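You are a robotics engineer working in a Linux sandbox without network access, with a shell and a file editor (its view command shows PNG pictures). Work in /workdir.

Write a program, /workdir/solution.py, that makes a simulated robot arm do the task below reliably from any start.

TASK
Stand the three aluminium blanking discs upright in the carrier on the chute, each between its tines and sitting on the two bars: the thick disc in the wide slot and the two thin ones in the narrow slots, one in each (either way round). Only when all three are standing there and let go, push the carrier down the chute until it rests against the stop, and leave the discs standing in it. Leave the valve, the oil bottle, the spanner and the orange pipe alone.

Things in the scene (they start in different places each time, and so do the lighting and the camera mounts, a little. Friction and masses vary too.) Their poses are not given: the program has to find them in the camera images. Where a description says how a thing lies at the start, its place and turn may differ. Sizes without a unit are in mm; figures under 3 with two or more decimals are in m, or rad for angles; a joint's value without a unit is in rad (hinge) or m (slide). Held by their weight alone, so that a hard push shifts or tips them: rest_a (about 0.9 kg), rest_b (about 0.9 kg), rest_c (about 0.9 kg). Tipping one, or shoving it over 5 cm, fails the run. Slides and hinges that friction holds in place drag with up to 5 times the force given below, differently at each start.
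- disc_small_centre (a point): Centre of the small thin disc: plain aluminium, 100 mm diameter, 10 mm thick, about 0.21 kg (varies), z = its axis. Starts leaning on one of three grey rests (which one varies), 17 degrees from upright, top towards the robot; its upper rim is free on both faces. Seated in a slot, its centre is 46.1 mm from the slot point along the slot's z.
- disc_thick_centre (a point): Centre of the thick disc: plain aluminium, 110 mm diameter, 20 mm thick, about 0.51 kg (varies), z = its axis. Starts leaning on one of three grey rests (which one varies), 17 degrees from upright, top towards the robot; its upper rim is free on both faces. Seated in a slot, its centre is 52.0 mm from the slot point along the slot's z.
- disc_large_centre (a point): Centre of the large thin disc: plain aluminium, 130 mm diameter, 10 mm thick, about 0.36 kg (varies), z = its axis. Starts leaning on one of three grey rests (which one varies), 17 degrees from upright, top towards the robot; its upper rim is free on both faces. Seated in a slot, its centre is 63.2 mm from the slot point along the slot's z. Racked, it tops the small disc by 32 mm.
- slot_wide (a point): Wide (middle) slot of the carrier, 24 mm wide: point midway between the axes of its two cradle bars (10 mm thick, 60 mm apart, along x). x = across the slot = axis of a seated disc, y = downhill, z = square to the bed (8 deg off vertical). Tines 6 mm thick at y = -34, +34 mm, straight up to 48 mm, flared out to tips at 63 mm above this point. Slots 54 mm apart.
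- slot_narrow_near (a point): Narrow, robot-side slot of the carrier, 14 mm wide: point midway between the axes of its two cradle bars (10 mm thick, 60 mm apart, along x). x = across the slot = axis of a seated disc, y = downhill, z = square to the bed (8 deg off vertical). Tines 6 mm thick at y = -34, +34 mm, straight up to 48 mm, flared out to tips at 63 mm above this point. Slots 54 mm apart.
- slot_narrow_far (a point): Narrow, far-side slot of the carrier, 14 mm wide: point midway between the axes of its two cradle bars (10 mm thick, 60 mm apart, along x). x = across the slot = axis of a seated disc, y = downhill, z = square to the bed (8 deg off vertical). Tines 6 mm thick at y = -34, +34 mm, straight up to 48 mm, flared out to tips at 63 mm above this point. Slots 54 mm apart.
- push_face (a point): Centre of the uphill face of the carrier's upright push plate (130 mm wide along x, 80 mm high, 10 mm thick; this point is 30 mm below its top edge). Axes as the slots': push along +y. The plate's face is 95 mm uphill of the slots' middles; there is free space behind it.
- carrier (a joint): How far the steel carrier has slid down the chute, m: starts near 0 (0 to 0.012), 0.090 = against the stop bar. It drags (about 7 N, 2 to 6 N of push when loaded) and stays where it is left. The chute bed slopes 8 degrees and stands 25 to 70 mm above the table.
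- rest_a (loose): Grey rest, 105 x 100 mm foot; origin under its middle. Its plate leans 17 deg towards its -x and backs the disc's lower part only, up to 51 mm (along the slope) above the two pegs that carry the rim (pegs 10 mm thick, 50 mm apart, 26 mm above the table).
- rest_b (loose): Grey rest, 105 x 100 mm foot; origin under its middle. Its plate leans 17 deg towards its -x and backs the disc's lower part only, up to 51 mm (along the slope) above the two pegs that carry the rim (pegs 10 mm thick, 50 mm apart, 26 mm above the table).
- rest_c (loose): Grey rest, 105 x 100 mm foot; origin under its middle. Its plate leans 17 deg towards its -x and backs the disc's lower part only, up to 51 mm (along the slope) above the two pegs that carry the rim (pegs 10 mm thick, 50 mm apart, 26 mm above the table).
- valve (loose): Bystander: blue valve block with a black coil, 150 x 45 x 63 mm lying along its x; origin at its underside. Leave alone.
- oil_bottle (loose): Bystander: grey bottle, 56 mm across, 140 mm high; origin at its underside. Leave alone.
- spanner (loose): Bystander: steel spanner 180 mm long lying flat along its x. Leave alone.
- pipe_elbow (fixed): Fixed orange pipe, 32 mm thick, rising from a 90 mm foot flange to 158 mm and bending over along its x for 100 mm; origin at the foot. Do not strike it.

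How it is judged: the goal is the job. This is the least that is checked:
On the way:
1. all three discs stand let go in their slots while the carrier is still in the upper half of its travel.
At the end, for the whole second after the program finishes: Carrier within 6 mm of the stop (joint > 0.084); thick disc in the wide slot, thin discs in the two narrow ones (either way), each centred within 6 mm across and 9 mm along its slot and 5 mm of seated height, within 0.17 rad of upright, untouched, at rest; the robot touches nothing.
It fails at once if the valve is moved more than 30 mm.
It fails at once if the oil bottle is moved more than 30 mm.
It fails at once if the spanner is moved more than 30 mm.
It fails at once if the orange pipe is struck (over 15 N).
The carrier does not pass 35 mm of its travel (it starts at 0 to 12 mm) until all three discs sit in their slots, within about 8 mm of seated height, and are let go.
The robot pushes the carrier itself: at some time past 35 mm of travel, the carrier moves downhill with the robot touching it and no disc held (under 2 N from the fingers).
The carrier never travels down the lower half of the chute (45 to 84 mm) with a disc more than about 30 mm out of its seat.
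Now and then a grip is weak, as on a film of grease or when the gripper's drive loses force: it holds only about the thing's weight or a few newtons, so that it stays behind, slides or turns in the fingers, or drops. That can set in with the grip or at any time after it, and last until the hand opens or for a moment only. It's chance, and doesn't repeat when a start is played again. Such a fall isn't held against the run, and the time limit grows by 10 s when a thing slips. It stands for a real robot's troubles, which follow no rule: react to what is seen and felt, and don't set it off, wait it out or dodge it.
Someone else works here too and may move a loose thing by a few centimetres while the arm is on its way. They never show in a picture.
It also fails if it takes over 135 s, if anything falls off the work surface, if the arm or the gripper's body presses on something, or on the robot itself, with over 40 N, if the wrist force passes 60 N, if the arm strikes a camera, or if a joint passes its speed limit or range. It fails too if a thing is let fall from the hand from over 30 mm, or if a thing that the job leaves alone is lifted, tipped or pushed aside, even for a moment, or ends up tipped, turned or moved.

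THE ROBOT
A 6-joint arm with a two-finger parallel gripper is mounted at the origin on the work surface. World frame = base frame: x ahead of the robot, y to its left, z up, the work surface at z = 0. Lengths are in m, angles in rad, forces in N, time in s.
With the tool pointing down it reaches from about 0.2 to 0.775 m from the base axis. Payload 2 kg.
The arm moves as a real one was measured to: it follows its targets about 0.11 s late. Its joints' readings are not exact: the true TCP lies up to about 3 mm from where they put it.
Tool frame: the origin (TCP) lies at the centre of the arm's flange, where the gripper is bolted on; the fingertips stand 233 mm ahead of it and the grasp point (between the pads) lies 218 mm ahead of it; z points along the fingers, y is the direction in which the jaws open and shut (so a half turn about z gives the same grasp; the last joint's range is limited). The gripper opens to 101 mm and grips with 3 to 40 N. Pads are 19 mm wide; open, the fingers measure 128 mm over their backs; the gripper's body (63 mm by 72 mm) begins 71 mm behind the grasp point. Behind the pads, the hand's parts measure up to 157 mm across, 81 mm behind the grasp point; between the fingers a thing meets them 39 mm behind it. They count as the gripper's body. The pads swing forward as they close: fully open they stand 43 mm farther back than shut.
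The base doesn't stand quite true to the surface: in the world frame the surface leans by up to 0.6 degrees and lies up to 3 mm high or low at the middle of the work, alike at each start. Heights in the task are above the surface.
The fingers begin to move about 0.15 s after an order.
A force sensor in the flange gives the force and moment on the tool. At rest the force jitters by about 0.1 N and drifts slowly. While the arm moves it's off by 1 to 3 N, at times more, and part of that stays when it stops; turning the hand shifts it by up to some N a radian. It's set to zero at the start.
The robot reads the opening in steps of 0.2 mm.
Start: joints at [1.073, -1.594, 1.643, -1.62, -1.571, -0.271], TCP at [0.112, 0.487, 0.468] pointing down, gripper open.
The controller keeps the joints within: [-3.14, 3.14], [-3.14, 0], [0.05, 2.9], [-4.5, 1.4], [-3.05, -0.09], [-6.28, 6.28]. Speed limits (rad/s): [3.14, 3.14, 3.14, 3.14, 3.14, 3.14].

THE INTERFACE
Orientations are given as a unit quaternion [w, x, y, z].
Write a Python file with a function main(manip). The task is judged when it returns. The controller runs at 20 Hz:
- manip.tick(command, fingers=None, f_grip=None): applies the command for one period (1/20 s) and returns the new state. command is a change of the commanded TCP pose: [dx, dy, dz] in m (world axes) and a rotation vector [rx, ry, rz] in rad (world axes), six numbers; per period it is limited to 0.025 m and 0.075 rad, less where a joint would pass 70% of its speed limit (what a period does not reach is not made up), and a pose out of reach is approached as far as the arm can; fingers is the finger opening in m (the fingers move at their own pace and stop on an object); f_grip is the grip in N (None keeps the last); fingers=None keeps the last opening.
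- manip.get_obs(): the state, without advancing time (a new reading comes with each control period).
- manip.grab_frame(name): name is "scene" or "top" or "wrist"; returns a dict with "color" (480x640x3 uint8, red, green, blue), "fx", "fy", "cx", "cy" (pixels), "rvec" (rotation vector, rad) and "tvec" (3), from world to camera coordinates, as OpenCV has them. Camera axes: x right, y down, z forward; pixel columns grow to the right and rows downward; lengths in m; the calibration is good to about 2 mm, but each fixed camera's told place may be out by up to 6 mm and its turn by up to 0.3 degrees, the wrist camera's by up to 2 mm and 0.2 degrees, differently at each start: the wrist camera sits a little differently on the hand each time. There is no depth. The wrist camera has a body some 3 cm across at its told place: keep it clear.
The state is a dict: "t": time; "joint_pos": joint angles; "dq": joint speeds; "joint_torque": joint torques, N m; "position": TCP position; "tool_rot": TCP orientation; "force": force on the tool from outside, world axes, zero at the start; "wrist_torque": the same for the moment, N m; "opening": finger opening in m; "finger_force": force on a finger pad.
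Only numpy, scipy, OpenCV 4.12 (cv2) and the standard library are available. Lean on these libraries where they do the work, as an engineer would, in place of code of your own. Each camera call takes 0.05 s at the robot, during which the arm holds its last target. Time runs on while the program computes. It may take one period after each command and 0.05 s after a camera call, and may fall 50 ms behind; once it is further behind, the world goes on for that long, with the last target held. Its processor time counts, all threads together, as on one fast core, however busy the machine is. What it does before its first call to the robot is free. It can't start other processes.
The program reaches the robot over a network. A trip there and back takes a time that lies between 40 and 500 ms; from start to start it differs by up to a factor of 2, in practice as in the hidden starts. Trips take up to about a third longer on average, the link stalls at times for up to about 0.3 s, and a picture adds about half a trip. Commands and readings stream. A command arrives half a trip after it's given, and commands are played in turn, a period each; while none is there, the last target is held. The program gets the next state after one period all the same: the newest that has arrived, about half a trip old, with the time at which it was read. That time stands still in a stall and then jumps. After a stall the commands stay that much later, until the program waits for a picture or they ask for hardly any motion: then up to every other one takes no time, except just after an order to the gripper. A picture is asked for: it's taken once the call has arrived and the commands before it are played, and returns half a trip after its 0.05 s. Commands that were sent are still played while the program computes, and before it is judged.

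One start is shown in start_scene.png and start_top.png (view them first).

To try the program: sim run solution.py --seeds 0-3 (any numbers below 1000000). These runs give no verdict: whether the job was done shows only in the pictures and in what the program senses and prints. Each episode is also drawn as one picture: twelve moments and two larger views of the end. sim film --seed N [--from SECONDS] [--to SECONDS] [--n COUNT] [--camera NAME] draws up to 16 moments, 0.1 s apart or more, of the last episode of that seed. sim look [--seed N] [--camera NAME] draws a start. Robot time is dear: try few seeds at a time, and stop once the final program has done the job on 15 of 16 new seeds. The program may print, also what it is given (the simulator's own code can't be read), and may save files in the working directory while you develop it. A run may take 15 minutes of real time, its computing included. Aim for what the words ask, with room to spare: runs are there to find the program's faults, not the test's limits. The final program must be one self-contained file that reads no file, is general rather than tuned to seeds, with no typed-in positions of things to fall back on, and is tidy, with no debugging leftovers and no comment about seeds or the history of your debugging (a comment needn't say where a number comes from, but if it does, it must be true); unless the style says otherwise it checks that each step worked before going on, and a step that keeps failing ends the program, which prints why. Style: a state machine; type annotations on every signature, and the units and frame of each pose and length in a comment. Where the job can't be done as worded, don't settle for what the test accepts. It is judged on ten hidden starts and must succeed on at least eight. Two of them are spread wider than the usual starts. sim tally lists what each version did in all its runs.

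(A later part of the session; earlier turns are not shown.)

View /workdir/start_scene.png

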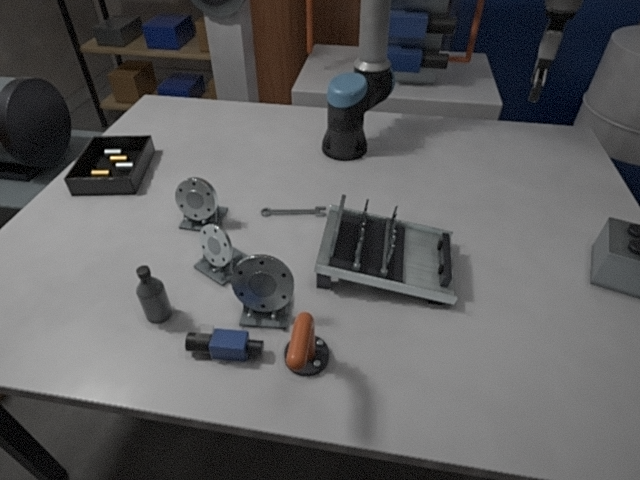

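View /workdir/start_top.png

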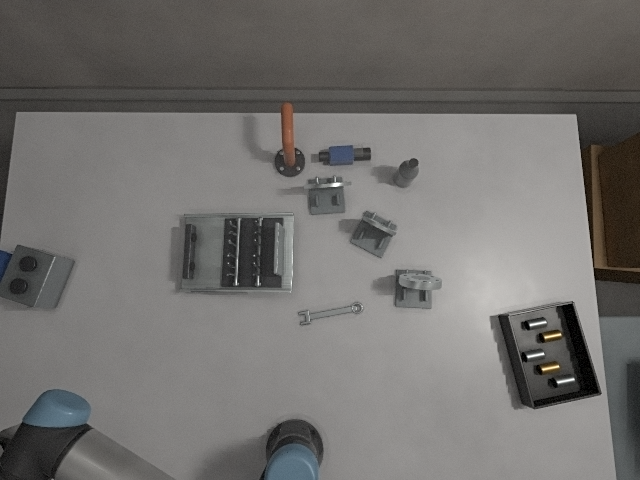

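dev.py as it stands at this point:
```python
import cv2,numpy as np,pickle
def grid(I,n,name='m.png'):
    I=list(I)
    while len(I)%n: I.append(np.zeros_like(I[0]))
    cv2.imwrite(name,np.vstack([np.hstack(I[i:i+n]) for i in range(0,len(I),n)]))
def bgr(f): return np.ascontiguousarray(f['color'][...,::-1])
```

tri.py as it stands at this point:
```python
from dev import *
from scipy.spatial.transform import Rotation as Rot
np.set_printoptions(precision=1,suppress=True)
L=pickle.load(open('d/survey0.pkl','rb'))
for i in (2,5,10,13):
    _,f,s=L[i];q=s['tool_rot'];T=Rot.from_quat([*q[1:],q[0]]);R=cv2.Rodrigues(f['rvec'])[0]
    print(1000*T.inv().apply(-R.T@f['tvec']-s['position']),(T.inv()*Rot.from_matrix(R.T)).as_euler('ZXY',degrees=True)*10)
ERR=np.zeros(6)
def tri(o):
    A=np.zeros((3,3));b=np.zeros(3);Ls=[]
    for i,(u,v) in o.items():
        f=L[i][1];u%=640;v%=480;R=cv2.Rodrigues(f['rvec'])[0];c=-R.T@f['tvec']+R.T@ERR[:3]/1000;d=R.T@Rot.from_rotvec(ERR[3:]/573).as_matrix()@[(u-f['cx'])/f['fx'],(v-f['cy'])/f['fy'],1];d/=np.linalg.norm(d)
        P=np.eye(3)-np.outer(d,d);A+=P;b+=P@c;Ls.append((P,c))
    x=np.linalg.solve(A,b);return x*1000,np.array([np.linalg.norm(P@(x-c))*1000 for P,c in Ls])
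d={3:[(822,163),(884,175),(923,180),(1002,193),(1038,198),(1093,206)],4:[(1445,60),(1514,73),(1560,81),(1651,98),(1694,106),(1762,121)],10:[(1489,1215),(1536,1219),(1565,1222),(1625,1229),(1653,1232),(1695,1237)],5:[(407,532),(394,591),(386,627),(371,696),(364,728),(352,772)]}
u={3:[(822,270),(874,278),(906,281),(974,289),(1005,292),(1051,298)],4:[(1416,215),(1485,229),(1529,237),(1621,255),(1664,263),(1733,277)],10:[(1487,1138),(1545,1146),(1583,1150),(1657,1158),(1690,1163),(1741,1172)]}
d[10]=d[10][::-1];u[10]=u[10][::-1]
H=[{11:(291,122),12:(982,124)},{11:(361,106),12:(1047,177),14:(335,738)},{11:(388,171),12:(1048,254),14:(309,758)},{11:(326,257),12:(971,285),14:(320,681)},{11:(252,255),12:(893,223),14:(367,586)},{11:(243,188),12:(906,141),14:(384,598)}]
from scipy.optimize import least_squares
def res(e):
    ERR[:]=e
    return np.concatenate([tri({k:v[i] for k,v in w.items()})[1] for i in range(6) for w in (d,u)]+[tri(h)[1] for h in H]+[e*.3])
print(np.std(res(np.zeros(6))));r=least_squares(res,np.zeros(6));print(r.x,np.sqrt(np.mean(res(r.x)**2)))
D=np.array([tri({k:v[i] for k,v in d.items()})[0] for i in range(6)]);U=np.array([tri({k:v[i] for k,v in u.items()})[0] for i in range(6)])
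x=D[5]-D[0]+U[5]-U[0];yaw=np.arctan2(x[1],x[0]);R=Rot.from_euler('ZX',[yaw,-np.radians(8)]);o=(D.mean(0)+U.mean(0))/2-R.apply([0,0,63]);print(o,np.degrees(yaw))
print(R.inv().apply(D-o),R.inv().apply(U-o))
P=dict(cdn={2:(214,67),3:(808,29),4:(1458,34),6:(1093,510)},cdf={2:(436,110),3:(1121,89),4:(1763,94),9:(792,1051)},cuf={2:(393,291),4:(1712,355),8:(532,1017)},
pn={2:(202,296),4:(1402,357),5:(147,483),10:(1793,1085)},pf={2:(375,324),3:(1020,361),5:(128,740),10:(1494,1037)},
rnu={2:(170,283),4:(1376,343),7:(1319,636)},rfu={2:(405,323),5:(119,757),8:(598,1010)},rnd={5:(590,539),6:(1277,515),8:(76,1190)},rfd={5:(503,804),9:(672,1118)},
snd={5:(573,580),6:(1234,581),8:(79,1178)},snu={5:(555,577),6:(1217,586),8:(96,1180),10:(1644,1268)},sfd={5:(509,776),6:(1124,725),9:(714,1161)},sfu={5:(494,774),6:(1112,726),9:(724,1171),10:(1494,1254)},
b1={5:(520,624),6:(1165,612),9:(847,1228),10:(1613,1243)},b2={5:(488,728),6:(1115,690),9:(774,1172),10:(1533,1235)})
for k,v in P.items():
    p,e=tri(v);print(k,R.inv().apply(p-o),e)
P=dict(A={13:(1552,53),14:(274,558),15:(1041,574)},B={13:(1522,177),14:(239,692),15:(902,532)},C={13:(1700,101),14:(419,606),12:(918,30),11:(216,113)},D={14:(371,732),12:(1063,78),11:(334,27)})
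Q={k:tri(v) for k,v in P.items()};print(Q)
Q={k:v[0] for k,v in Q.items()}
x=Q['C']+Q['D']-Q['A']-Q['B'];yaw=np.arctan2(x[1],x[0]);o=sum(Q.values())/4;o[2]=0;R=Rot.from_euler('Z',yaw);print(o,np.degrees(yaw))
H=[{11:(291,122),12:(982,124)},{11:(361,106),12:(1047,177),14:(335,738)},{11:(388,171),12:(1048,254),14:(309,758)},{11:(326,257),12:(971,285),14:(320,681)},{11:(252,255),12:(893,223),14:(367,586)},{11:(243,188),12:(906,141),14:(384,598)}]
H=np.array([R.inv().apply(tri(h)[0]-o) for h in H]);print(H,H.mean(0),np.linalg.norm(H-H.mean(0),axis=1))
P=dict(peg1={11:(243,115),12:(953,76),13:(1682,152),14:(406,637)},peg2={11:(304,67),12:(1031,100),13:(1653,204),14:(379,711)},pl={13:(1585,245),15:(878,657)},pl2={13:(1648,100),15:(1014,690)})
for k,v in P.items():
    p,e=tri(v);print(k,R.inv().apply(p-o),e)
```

```bash
cd /workdir; cat > p1_geo.py <<'E'
"""Rack three blanking discs in the carrier, then push the carrier down the chute to its stop.

Things are found by fitting solid models to image edges: roughly in the fixed cameras, then
finely in the wrist camera. A state machine (class Job) does the work and checks each step.

Lengths are in m, angles in rad, forces in N and times in s. A pose is a 4x4 matrix that maps
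a thing's own frame to the world (base) frame, unless its comment names another frame.
"""
from collections.abc import Callable, Sequence
from dataclasses import dataclass, field
from enum import Enum, auto
from itertools import permutations, product

import cv2
import numpy as np
from scipy.optimize import least_squares
from scipy.spatial.transform import Rotation

Array = np.ndarray
UP = np.array([0.0, 0.0, 1.0])  # world z


# ---------------------------------------------------------------------------- geometry

def shift(x: float = 0.0, y: float = 0.0, z: float = 0.0) -> Array:
    """Pose of a translation, m."""
    pose = np.eye(4)
    pose[:3, 3] = x, y, z
    return pose


def turn(x: float = 0.0, y: float = 0.0, z: float = 0.0) -> Array:
    """Pose of a rotation vector, rad."""
    pose = np.eye(4)
    pose[:3, :3] = cv2.Rodrigues(np.array([x, y, z], float))[0]
    return pose


def apply(pose: Array, points: Array) -> Array:
    """Points (m) of a pose's own frame, in its parent frame."""
    return points @ pose[:3, :3].T + pose[:3, 3]


def unit(vectors: Array) -> Array:
    return vectors / np.maximum(np.linalg.norm(vectors, axis=-1, keepdims=True), 1e-12)


def difference(start: Array, end: Array) -> Array:
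    """Translation (m) and rotation vector (rad) from one pose to another, world axes."""
    rotation = Rotation.from_matrix(end[:3, :3] @ start[:3, :3].T)
    return np.r_[end[:3, 3] - start[:3, 3], rotation.as_rotvec()]


@dataclass
class Solid:
    """A box, or a cylinder about its own z."""
    pose: Array  # of its centre, in the frame of the body it is part of
    half: Array  # half sizes, m, own frame
    round: bool = False
    rings: tuple[float, ...] = ()  # radii of the circles that show on a cylinder's ends, m

    def outline(self, eye: Array, spacing: float) -> tuple[Array, Array]:
        """Edge points (m) and their tangents as seen from eye (m), all in the body's frame."""
        eye = (eye - self.pose[:3, 3]) @ self.pose[:3, :3]
        lines, points, tangents = [], [np.empty((0, 3))], [np.empty((0, 3))]
        if self.round:
            graze = np.arccos(self.half[0] / max(np.hypot(*eye[:2]), self.half[0]))
            for angle in np.arctan2(eye[1], eye[0]) + np.array([-graze, graze]):
                lines.append((self.half[0] * np.array([np.cos(angle), np.sin(angle), 0]), 2))
            for radius, side in product(self.rings, (-1, 1)):
                angle = np.arange(0, 2 * np.pi, spacing / radius)
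                cos, sin, zero = np.cos(angle), np.sin(angle), np.zeros_like(angle)
                points.append(np.c_[radius * cos, radius * sin, zero + side * self.half[2]])
                tangents.append(np.c_[-sin, cos, zero])
        else:
            for axis, a, b in product(range(3), (-1, 1), (-1, 1)):
                signs = np.zeros(3)
                signs[axis - 1], signs[axis - 2] = a, b
                if (signs * eye > self.half).any():
                    lines.append((signs * self.half, axis))
        for middle, axis in lines:
            count = int(2 * self.half[axis] / spacing)
            along = np.zeros((count, 3))
            along[:, axis] = 1
            points.append(middle + along * spacing * (np.arange(count) - (count - 1) / 2)[:, None])
            tangents.append(along)
        return apply(self.pose, np.vstack(points)), np.vstack(tangents) @ self.pose[:3, :3].T


Body = list[Solid]
Span = tuple[float, float]


def box(x: Span, y: Span, z: Span, frame: Array = np.eye(4)) -> Solid:
    """Box between limits (m) along the axes of frame, a pose in the body's frame."""
    limits = np.array([x, y, z])
    return Solid(frame @ shift(*limits.mean(1)), np.ptp(limits, axis=1) / 2)


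def rod(start: Sequence[float], end: Sequence[float], radius: float) -> Solid:
    """Cylinder between two points, m, body frame."""
    along = np.subtract(end, start)
    tilt = Rotation.align_vectors(unit(along), UP)[0].as_rotvec()
    half = np.array([radius, radius, np.linalg.norm(along) / 2])
    return Solid(shift(*(start + along / 2)) @ turn(*tilt), half, True)


def hidden(points: Array, eye: Array, solid: Solid, pose: Array) -> Array:
    """Which points (m, world) a solid of the body at pose hides from eye (m, world)."""
    to_solid = np.linalg.inv(pose @ solid.pose)
    origin = apply(to_solid, eye)
    rays = (apply(to_solid, points) - origin).T + 1e-12
    half = solid.half - 0.0002  # m, so that a solid does not hide its own outline
    enter, leave = np.zeros(len(points)), np.ones(len(points))
    for axis in (2,) if solid.round else range(3):
        middle, reach = -origin[axis] / rays[axis], half[axis] / np.abs(rays[axis])
        enter, leave = np.maximum(enter, middle - reach), np.minimum(leave, middle + reach)
    if solid.round:
        square = rays[0] ** 2 + rays[1] ** 2
        middle = -(origin[:2] @ rays[:2]) / square
        reach = np.sqrt(np.maximum(middle**2 - (origin[:2] @ origin[:2] - half[0] ** 2) / square, 0))
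        enter, leave = np.maximum(enter, middle - reach), np.minimum(leave, middle + reach)
    return enter < leave

E
cat > p3_fit.py <<'E'

# ---------------------------------------------------------------------------- edge fitting

def sample(image: Array, pixels: Array) -> Array:
    """Image values at an (n, m, 2) array of pixels; zero outside the image."""
    return cv2.remap(image, pixels.astype(np.float32), None, cv2.INTER_LINEAR)


class View:
    """A picture with its camera, reduced to contrast gradients."""
    CONTRAST = 0.025  # change of log brightness per pixel that counts as half an edge

    def __init__(self, frame: dict, mount: Array = np.eye(4)) -> None:
        """mount is the pose of the true camera in the told camera's frame."""
        told = shift(*frame["tvec"]) @ turn(*frame["rvec"])
        self.pose = np.linalg.inv(told) @ mount
        self.to_camera = np.linalg.inv(self.pose)
        self.eye = self.pose[:3, 3]  # m, world
        self.focal = np.array([frame["fx"], frame["fy"]])  # pixels
        self.centre = np.array([frame["cx"], frame["cy"]])  # pixels
        self.grey = cv2.cvtColor(frame["color"], cv2.COLOR_RGB2GRAY)
        smooth = cv2.GaussianBlur(self.grey.astype(np.float32), (0, 0), 0.7)
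        level = 8 * (cv2.GaussianBlur(smooth, (0, 0), 4) + 25)
        self.gradient = cv2.merge([cv2.Sobel(smooth, -1, 1, 0) / level,
                                   cv2.Sobel(smooth, -1, 0, 1) / level])
        self.clear = np.ones_like(self.grey)  # 0 where the hand is in the way

    def project(self, points: Array) -> Array:
        """Pixels of points (m, world)."""
        local = apply(self.to_camera, points)
        return local[..., :2] / np.maximum(local[..., 2:], 1e-3) * self.focal + self.centre

    def cover(self, points: Array) -> None:
        """Ignore what lies behind the convex hull of points (m, world)."""
        cv2.fillConvexPoly(self.clear, cv2.convexHull(self.project(points).astype(np.int32)), 0)

    def directions(self, blur: float) -> Array:
        """Edge directions as doubled-angle vectors of length 0 to 1, blurred (pixels)."""
        gx, gy = cv2.split(self.gradient)
        scale = self.clear / (gx * gx + gy * gy + self.CONTRAST**2)
        doubled = cv2.merge([(gx * gx - gy * gy) * scale, 2 * gx * gy * scale])
        return cv2.GaussianBlur(doubled, (0, 0), blur)


@dataclass
class Edges:
    """The visible edge samples of a model in one view."""
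    body: Array  # index of the body that each sample is on
    local: Array  # m, that body's frame
    points: Array  # m, world
    tangents: Array  # world axes
    pixels: Array
    normals: Array  # image axes


@dataclass
class Model:
    """Bodies whose poses follow from a parameter vector."""
    bodies: list[Body]
    place: Callable[[Array], list[Array]]

    def edges(self, params: Array, view: View, step: float = 5.0) -> Edges:
        """Edge samples about step pixels apart."""
        poses, parts = self.place(params), []
        for index, (body, pose) in enumerate(zip(self.bodies, poses)):
            eye = apply(np.linalg.inv(pose), view.eye)
            for solid in body:
                spacing = step * np.linalg.norm(eye - solid.pose[:3, 3]) / view.focal[0]  # m
                local, tangents = solid.outline(eye, spacing)
                parts.append((np.full(len(local), index), local, apply(pose, local),
                              tangents @ pose[:3, :3].T))
        index, local, points, tangents = map(np.concatenate, zip(*parts))
        pixels = view.project(points)
        keep = sample(view.clear, pixels[None])[0] > 0
        keep &= np.abs(np.sum(unit(points - view.eye) * tangents, 1)) < 0.95
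        for body, pose in zip(self.bodies, poses):
            for solid in body:
                keep[keep] = ~hidden(points[keep], view.eye, solid, pose)
        along = unit(view.project(points + 1e-4 * tangents) - pixels)
        normals = np.c_[-along[:, 1], along[:, 0]]
        return Edges(*(part[keep] for part in (index, local, points, tangents, pixels, normals)))


def match(view: View, edges: Edges, reach: float) -> tuple[Array, Array]:
    """Offset along the normal (pixels) and strength (0 to 1) of the image edge by each sample."""
    if not len(edges.pixels):
        return np.zeros(0), np.zeros(0)
    offsets = np.arange(-np.ceil(reach) - 1, np.ceil(reach) + 2)
    normals = edges.normals[:, None]
    gradient = sample(view.gradient, edges.pixels[:, None] + offsets[:, None] * normals)
    across = np.abs(np.sum(gradient * normals, 2))
    strength = (across**2 / (np.sum(gradient**2, 2) + view.CONTRAST**2))[:, 1:-1]
    before, here, after = across[:, :-2], across[:, 1:-1], across[:, 2:]
    aligned = here > 0.85 * np.linalg.norm(gradient[:, 1:-1], axis=2)
    strength = strength * (aligned & (here > before) & (here >= after))
    peak = offsets[1:-1] + np.clip((after - before) / (4 * here - 2 * before - 2 * after + 1e-9), -1, 1)
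    best = np.arange(len(peak)), np.argmax(strength * np.exp(-(peak / reach) ** 2), 1)
    return peak[best], strength[best]


def support(model: Model, params: Array, views: Sequence[View], body: int | None = None) -> float:
    """How well (0 to 1) image edges bear out a model, or one body of it."""
    marks = []
    for view in views:
        edges = model.edges(params, view, 3.0)
        offset, strength = match(view, edges, 2.0)
        mark = strength * np.exp(-(offset / 1.5) ** 2)
        marks.extend(mark if body is None else mark[edges.body == body])
    return float(np.sum(marks) / max(len(marks), 20))


def fit(model: Model, start: Array, spread: Array, views: Sequence[View],
        reaches: Sequence[float] = (6, 4, 3, 2, 2)) -> Array:
    """Parameters that lay a model on the image edges; spread is how far each may be off."""
    scaled = np.zeros(len(start))
    for reach in reaches:
        targets = []
        for view in views:
            edges = model.edges(start + scaled * spread, view)
            offset, strength = match(view, edges, reach)
            found = edges.pixels + offset[:, None] * edges.normals
            for index in range(len(model.bodies)):
                use = (edges.body == index) & (strength > 0.1)
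                weighted = edges.normals[use] * np.sqrt(strength[use, None])
                targets.append((view, index, edges.local[use], found[use], weighted))

        def residuals(trial: Array) -> Array:
            poses = model.place(start + trial * spread)
            misses = np.concatenate([
                np.sum((view.project(apply(poses[index], local)) - found) * normals, 1)
                for view, index, local, found, normals in targets])
            knee = reach / 3  # pixels; a Cauchy loss, on the edges but not on the prior
            return np.r_[knee * np.sign(misses) * np.sqrt(np.log1p((misses / knee) ** 2)), 2 * trial]

        scaled = least_squares(residuals, scaled, ftol=1e-3, max_nfev=8).x
    return start + scaled * spread


def sweep(model: Model, params: Array, view: View, directions: Array, moves: Array,
          count: int = 250) -> Array:
    """Edge score of a model after each of many small moves (x, y; m, world) over the table."""
    edges = model.edges(params, view, 3.0)
    if len(edges.points) < 10:
        return np.zeros(len(moves))
    pick = np.unique(np.linspace(0, len(edges.points) - 1, count).astype(int))
    local = apply(view.to_camera, edges.points[pick]).astype(np.float32)
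    moved = (moves @ view.to_camera[:3, :2].T).astype(np.float32)
    x, y, z = (moved[:, axis, None] + local[:, axis] for axis in range(3))
    (fx, fy), (cx, cy) = view.focal.tolist(), view.centre.tolist()
    seen = cv2.remap(directions, x / z * fx + cx, y / z * fy + cy, cv2.INTER_LINEAR)
    nx, ny = edges.normals[pick].T
    expected = np.c_[nx * nx - ny * ny, 2 * nx * ny].astype(np.float32)
    return seen.reshape(len(moves), -1) @ expected.ravel() / len(pick)


def square_grid(reach: float, step: float) -> Array:
    """Moves (x, y; m) up to reach each way."""
    ticks = step * np.arange(-round(reach / step), round(reach / step) + 1)
    return np.array(list(product(ticks, ticks)))


def search(model: Model, params: Array, view: View, reach: float, yaws: Sequence[float]) -> Array:
    """Best parameters within reach (m) and the given turns (rad); they begin with x, y, yaw."""
    pixel = np.linalg.norm(model.place(params)[0][:3, 3] - view.eye) / view.focal[0]  # m
    step = max(pixel, reach / 25)  # m
    moves, directions = square_grid(reach, step), view.directions(max(0.8, 0.7 * step / pixel))
    best, best_score = params, -np.inf
    for yaw in yaws:
        trial = params.copy()
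        trial[2] += yaw
        scores = sweep(model, trial, view, directions, moves)
        if scores.max() > best_score:
            trial[:2] += moves[scores.argmax()]
            best, best_score = trial, scores.max()
    return best

E
cat >> dev.py <<'E'
np.set_printoptions(precision=2,suppress=True,linewidth=170)
def draw(f,view,items,z=2,crop=None):
    im=cv2.resize(bgr(f),None,fx=z,fy=z,interpolation=cv2.INTER_CUBIC)
    for m,p in items:
        e=m.edges(p,view,3)
        for q,b in zip(e.pixels,e.body): cv2.circle(im,tuple(((q+.5)*z-.5).round().astype(int).tolist()),1,[(0,255,0),(0,0,255),(255,255,0)][b%3],-1)
    if crop: im=im[crop[1]*z:crop[3]*z,crop[0]*z:crop[2]*z]
    return im
E
cat > shape.py <<'E'
from dev import *
exec(open('p1_geo.py').read()+open('p3_fit.py').read())
import glob
L=pickle.load(open('d/survey0.pkl','rb'))
def tool(s):
    q=s['tool_rot'];return shift(*s['position'])@turn(*Rotation.from_quat([*q[1:],q[0]]).as_rotvec())
# fingers
res=[]
I=[]
for n in sorted(glob.glob('d/s_*')):
    s,F=pickle.load(open(n,'rb'));v=View(F['wrist']);T=tool(s);h=s['opening']/2
    m=Model([[box((-.0095,.0095),(k*h,k*(h+.002)),(.165,.19))] for k in (-1,1)],lambda p:[T@shift(p[0],p[1]+k*p[4],p[2])@np.diag([1+p[3]*100,1,1,1]) for k in (-1,1)])
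    p=fit(m,np.zeros(5),np.r_[.003,.003,.003,.001,1e-6],[v],(10,8,6,4,3,2));print(n,p*1000,support(m,p,[v]));res.append(p)
    I.append(draw(F['wrist'],v,[(m,p)],2,(170,280,620,400)))
print(np.mean(res,0)*1000);grid(I,2,'m3.png')
mount=shift(-.0017,-.0018,.001)@turn(.5/573,.7/573,.9/573)
def V(i):
    v=View(L[i][1],mount);v.clear[372:]=0;v.clear[298:,175:255]=0;v.clear[298:,515:]=0;return v
def shapefit(boxes,fixed,p0,place,views,idx,name):
    # boxes: (limits mm, frame)
    bodies=[fixed]+[[box(*np.array(b)/1000)] for b,_ in boxes];n=len(p0)
    def pl(p):
        P=place(p);out=[P]
        for i,(b,fr) in enumerate(boxes):
            b=np.array(b)/1000;c=b+p[n+6*i:n+6*i+6].reshape(3,2);k=np.ptp(c,axis=1)/np.ptp(b,axis=1)
            out.append(P@fr@shift(*c.mean(1))@np.diag([*k,1])@shift(*-b.mean(1)))
        return out
    m=Model(bodies,pl);p=np.r_[p0,np.zeros(6*len(boxes))]
    p=fit(m,p,np.r_[.005,.005,.05,.005,.02,.02,[1e-5]*6*len(boxes)],views)
    p=fit(m,p,np.r_[.005,.005,.05,.005,.02,.02,[.002]*6*len(boxes)],views,(6,5,4,3,3,2,2))
    print(p[:n]*1000,support(m,p,views))
    for i,(b,_) in enumerate(boxes): print(np.ravel(b)+1000*p[n+6*i:n+6*i+6])
    grid([draw(L[i][1],V(i),[(m,p)],2,(80,0,600,380)) for i in idx],2,name)
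E4=np.eye(4)
fixed=[rod((-.088,y,0),(.088,y,0),.005) for y in (-.03,.03)]
for y in (-.034,.034):
    for x,t in ((15,20),(44,39),(64,69)):
        for k in (-1e-3,1e-3): fixed+=[rod((k*x,y,0),(k*x,y,.048),.003),rod((k*x,y,.048),(k*t,y,.063),.003)]
B=[[(-95,95),(-92,75),(-22,-16)],[(-65,65),(-95,-85),(-16,64)],[(-107,-99),(-115,195),(-30,-7)],[(99,107),(-115,195),(-30,-7)],[(-99,99),(-115,195),(-30,-22)],[(-75,75),(164,176),(-22,12)]]
shapefit([(b,E4) for b in B],fixed,[.5704,.1542,-.187,.0745,0,-.01],lambda p:shift(p[0],p[1],p[3])@turn(p[4],p[5])@turn(z=p[2])@turn(x=-np.radians(8)),[V(i) for i in range(2,11)],(2,3,5,6,8,10),'m.png')
lean=shift(.0215,0,.026)@turn(y=-np.radians(17))
fixed=[Solid(lean@shift(.005,0,.0654)@turn(y=np.pi/2),np.array([.065,.065,.005]),True,(.065,.029))]+[rod(apply(lean,np.array([0,y,0])),apply(lean,np.array([.028,y,0])),.005) for y in (-.025,.025)]
B=[([(-52.5,52.5),(-50,50),(0,8)],E4),([(-8,0),(-45,45),(-18,51)],lean),([(-32,-4),(27,33),(8,34)],E4),([(-32,-4),(-33,-27),(8,34)],E4)]
shapefit(B,fixed,[.4849,-.4549,-.916,.002,0,0],lambda p:shift(p[0],p[1],p[3])@turn(p[4],p[5])@turn(z=p[2]),[V(i) for i in range(11,16)],range(11,16),'m2.png')
E
time python3 shape.py
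```

View /workdir/m.png

View /workdir/m2.png

View /workdir/m3.png

```text
d/s_1404.pkl [ 0.58  1.84 -2.56 -0.15  0.  ] 0.5105951432181002
d/s_18069.pkl [-0.28  1.72 -2.61 -0.38  0.  ] 0.5435496148471058
d/s_18722.pkl [ 0.02  1.01 -2.89 -1.16  0.  ] 0.5649851391021269
d/s_21869.pkl [ 1.82  1.41 -1.16 -0.15  0.  ] 0.5391138725143703
d/s_30613.pkl [-0.63  0.98 -2.26 -0.18  0.  ] 0.5055438888502148
d/s_41850.pkl [ 0.04  1.72 -3.5  -1.22  0.  ] 0.5963898115707786
d/s_50157.pkl [-0.52 -0.23 -1.43 -0.21 -0.  ] 0.5409656171115328
d/s_54760.pkl [ 0.12  0.27 -2.83 -0.24  0.  ] 0.49508462881539056
d/s_5591.pkl [-0.34 -0.14 -2.35 -0.29  0.  ] 0.4768019952818936
d/s_64506.pkl [ 0.15  1.17 -0.51 -1.29  0.  ] 0.5836749156287311
d/s_70861.pkl [ 0.51  0.81 -2.34 -0.45  0.  ] 0.5622942565681783
[ 0.13  0.96 -2.22 -0.52  0.  ]
[ 571.01  154.36 -190.82   76.19    1.     -0.05] 0.5294060746886955
[-95.    95.31 -90.13  74.38 -17.7  -15.97]
[-63.79  64.06 -93.88 -85.11 -13.75  63.06]
[-107.03 -100.67 -116.18  194.04  -32.9    -7.37]
[ 101.53  107.64 -116.52  195.1   -31.86   -8.13]
[ -96.46   97.47 -115.61  192.51  -32.41  -21.31]
[-73.57  74.75 159.35 173.77 -18.84  13.  ]
[ 484.92 -455.67 -925.34    0.57   -7.08  -14.49] 0.5119833586108963
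[-53.78  52.35 -51.6   50.5    3.35   5.76]
[ -7.55  -0.52 -44.01  44.53 -15.68  52.33]
[-33.83  -4.36  26.87  32.77   9.68  32.4 ]
[-33.11  -4.36 -32.54 -26.84   9.11  32.61]

real	0m8.069s
user	0m23.782s
sys	0m0.272s
```

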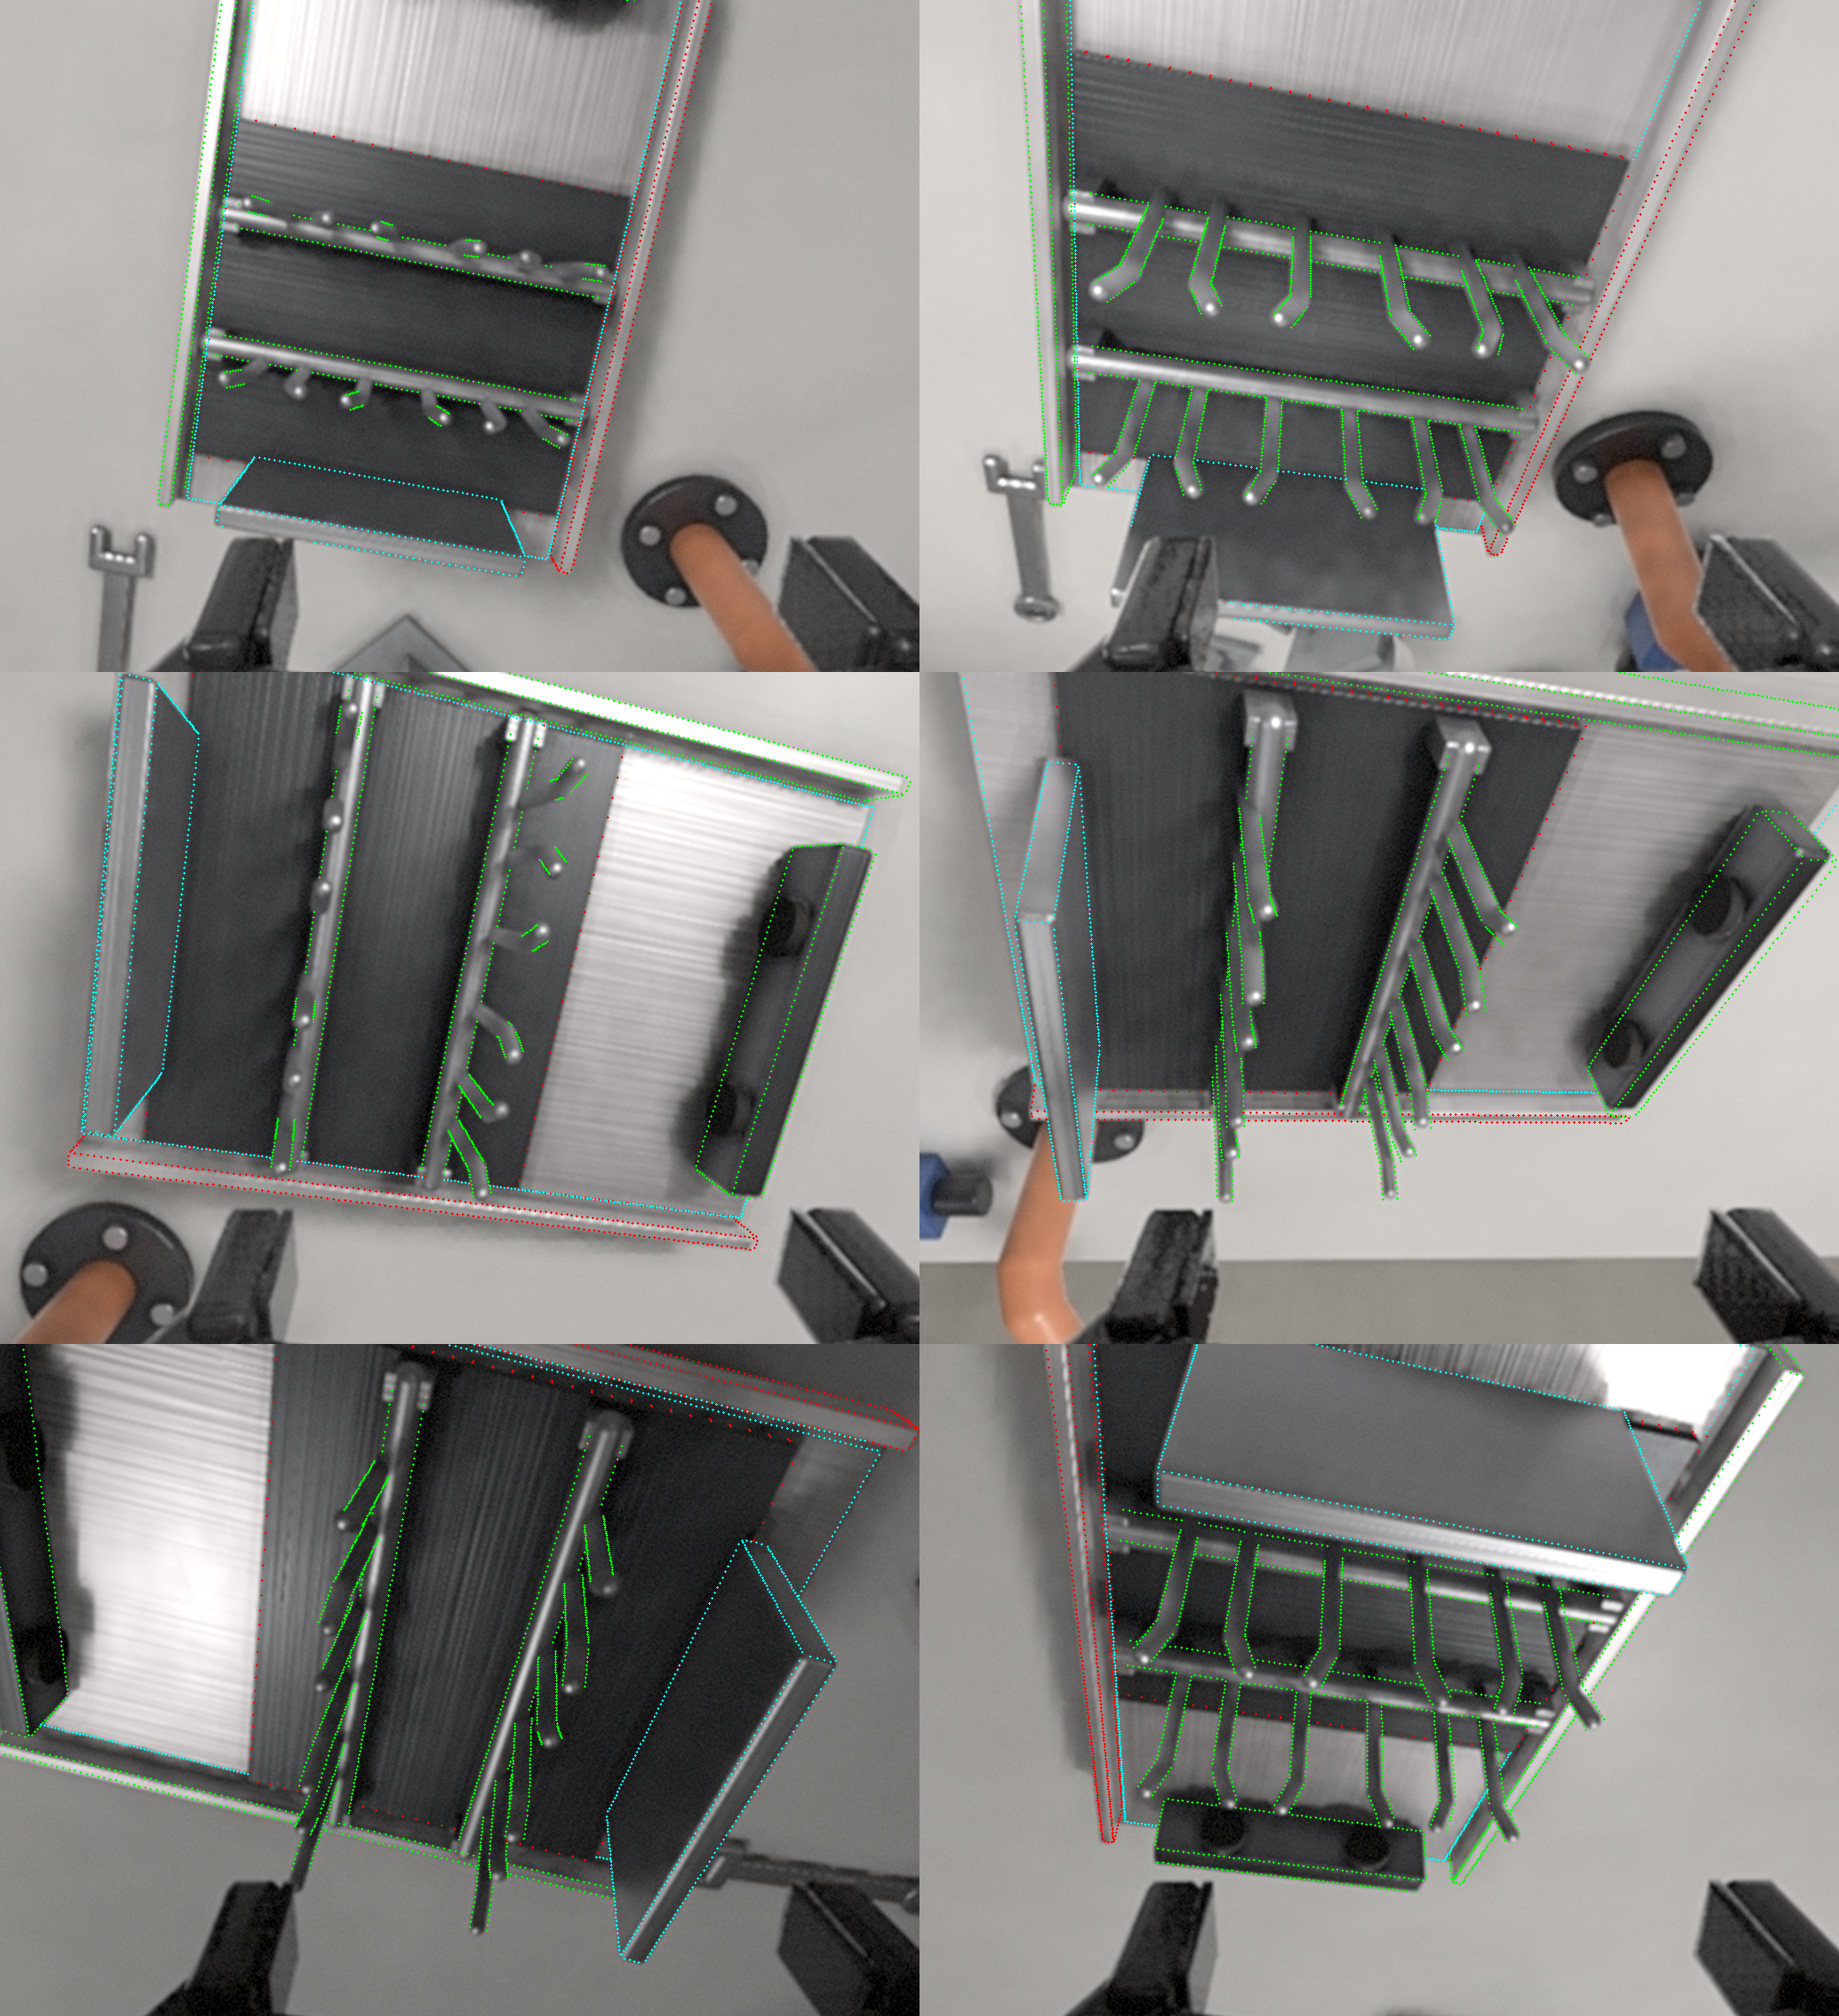

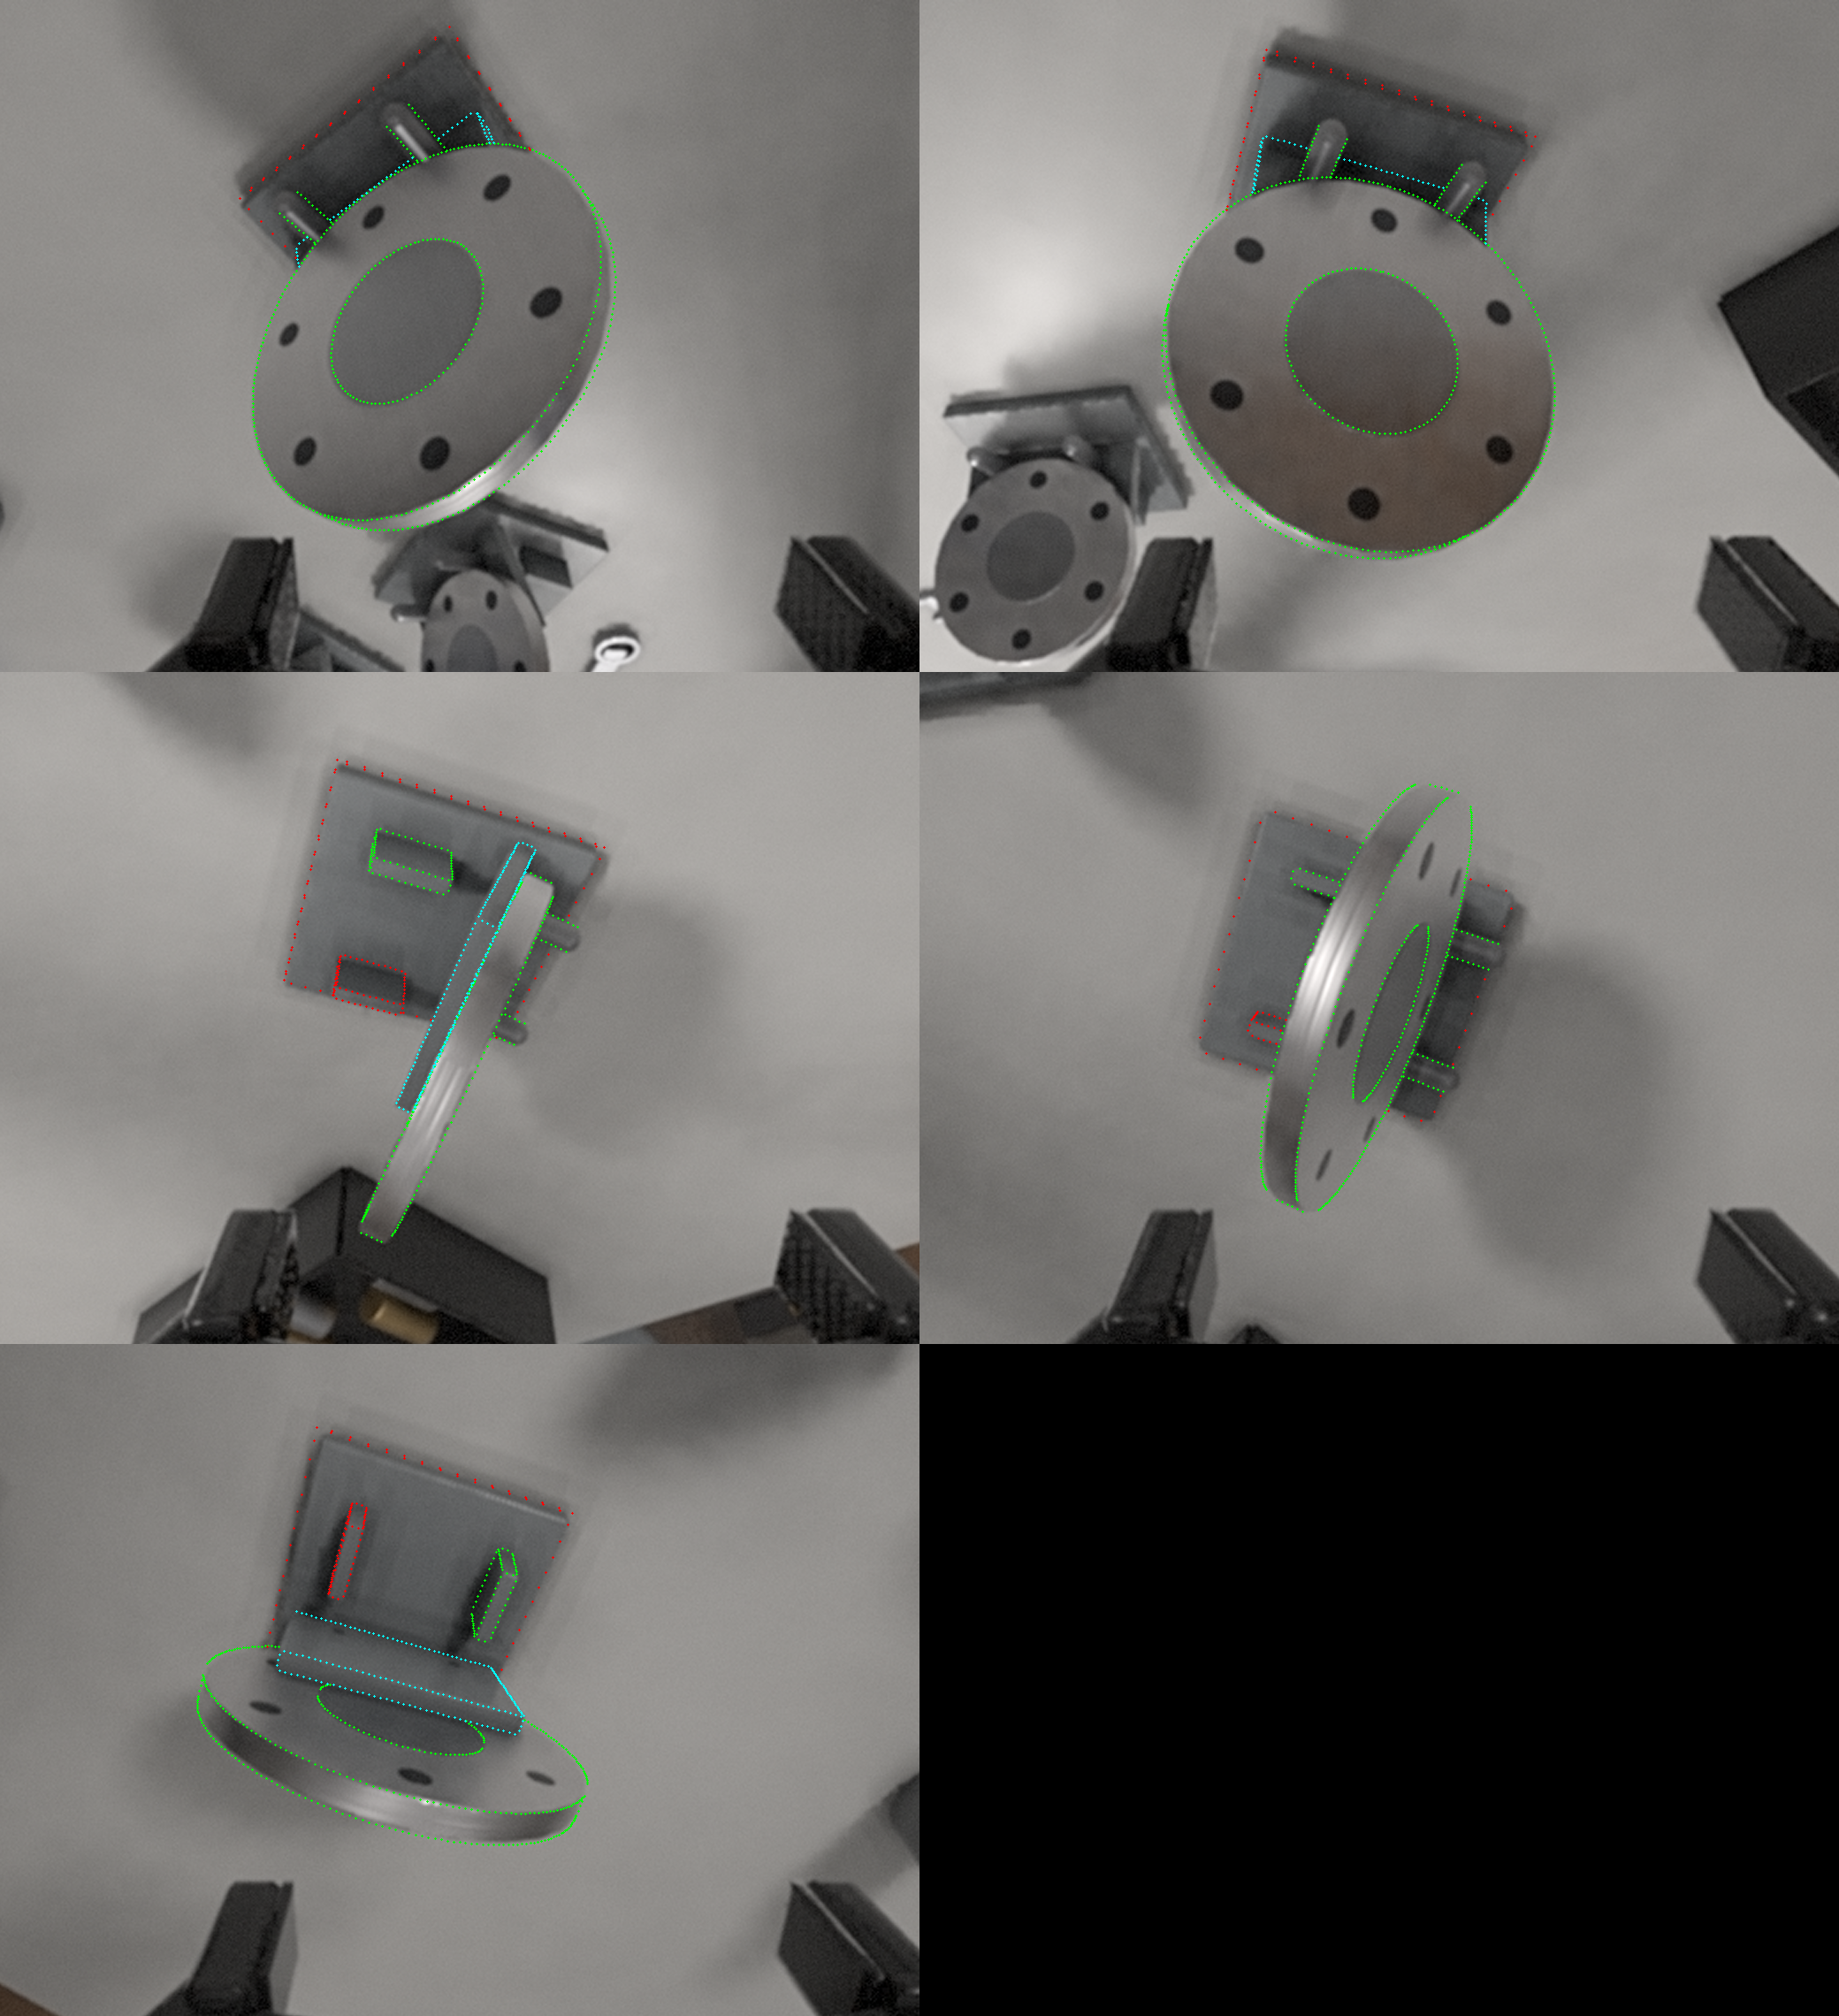

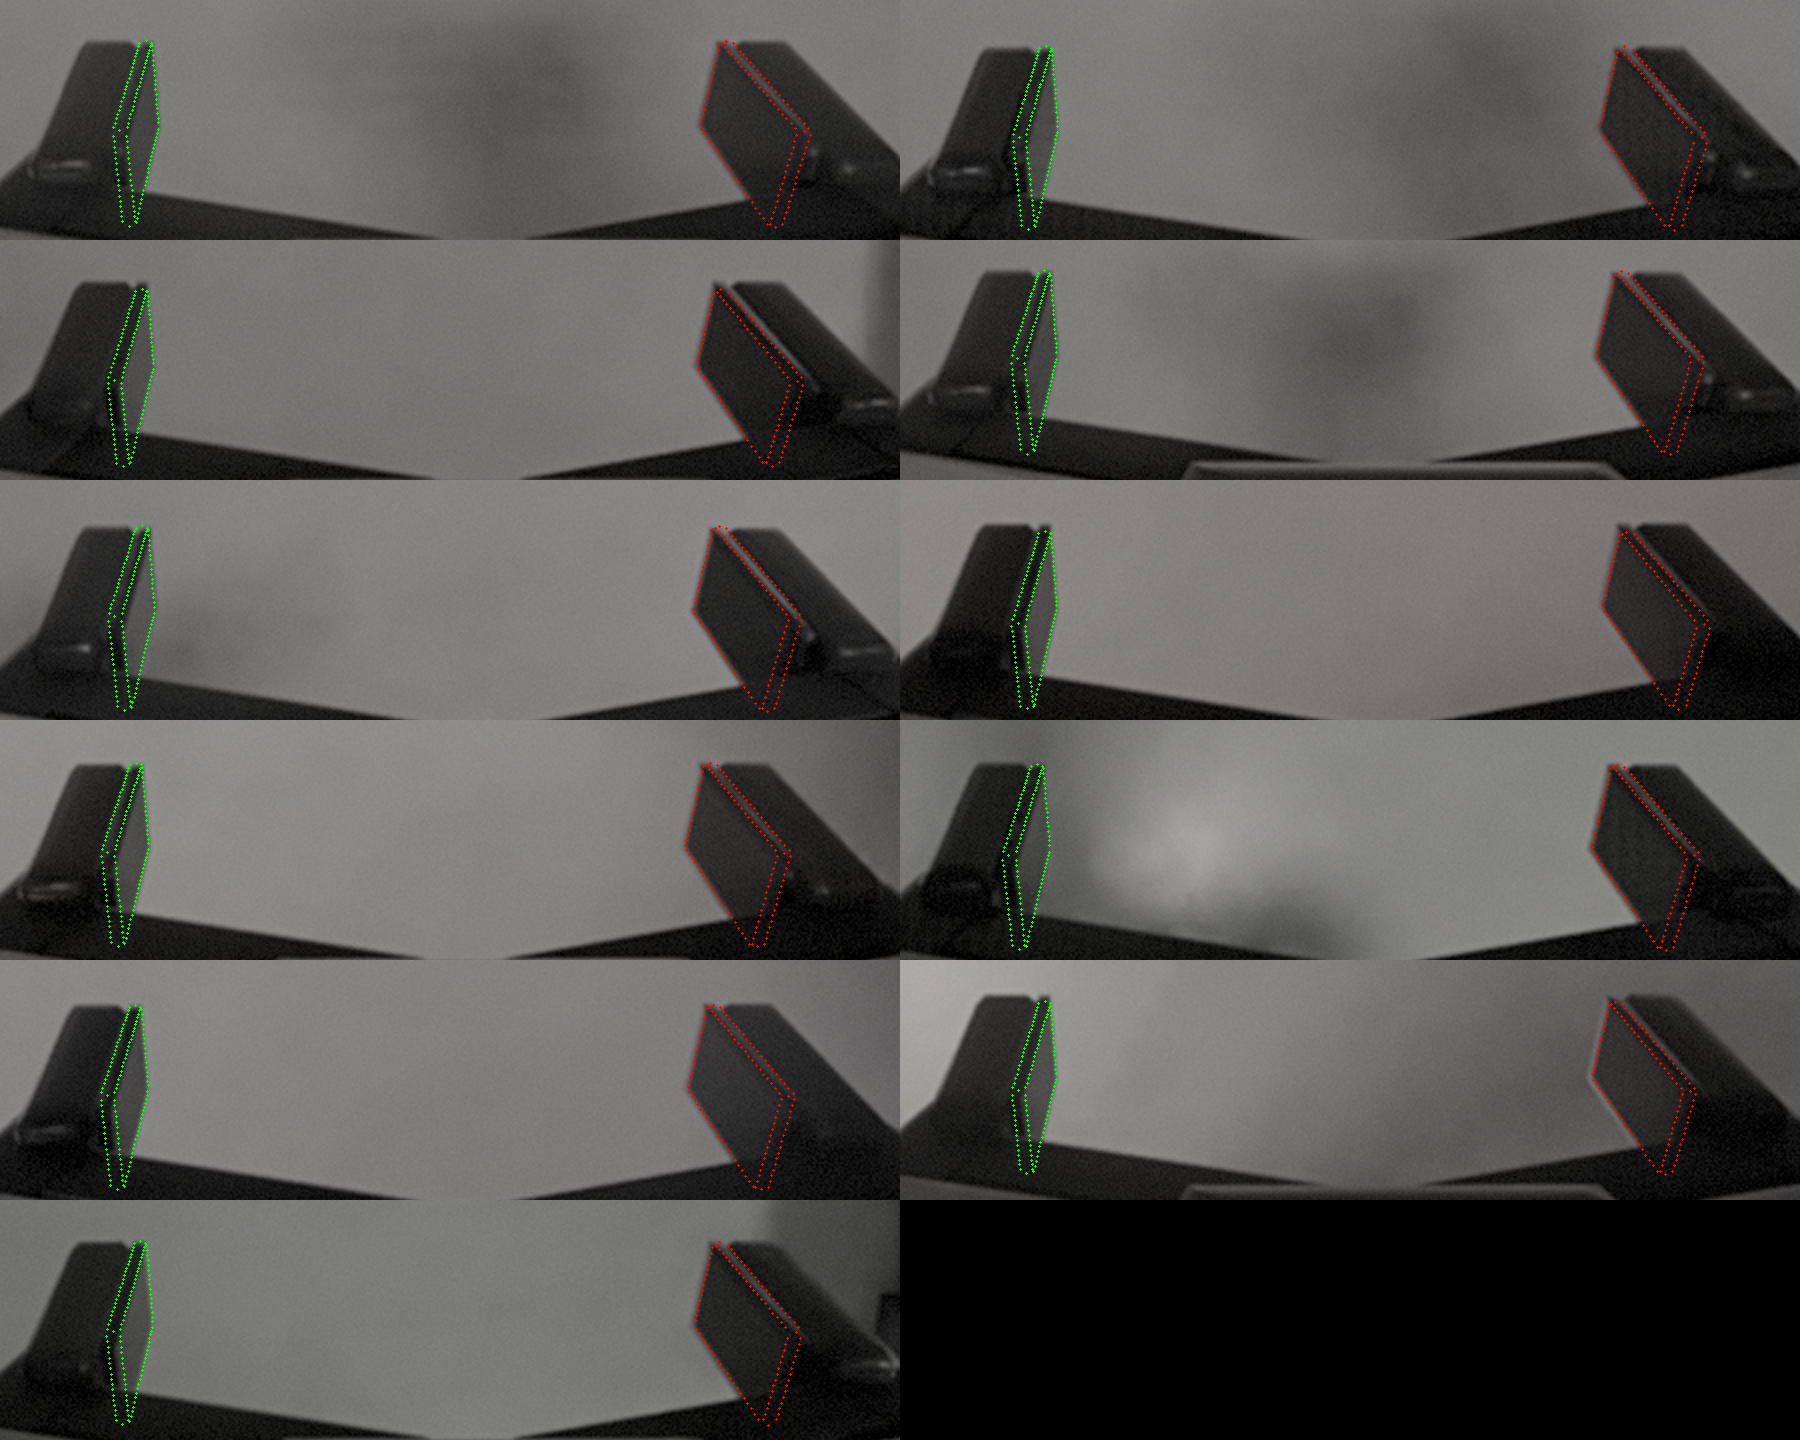

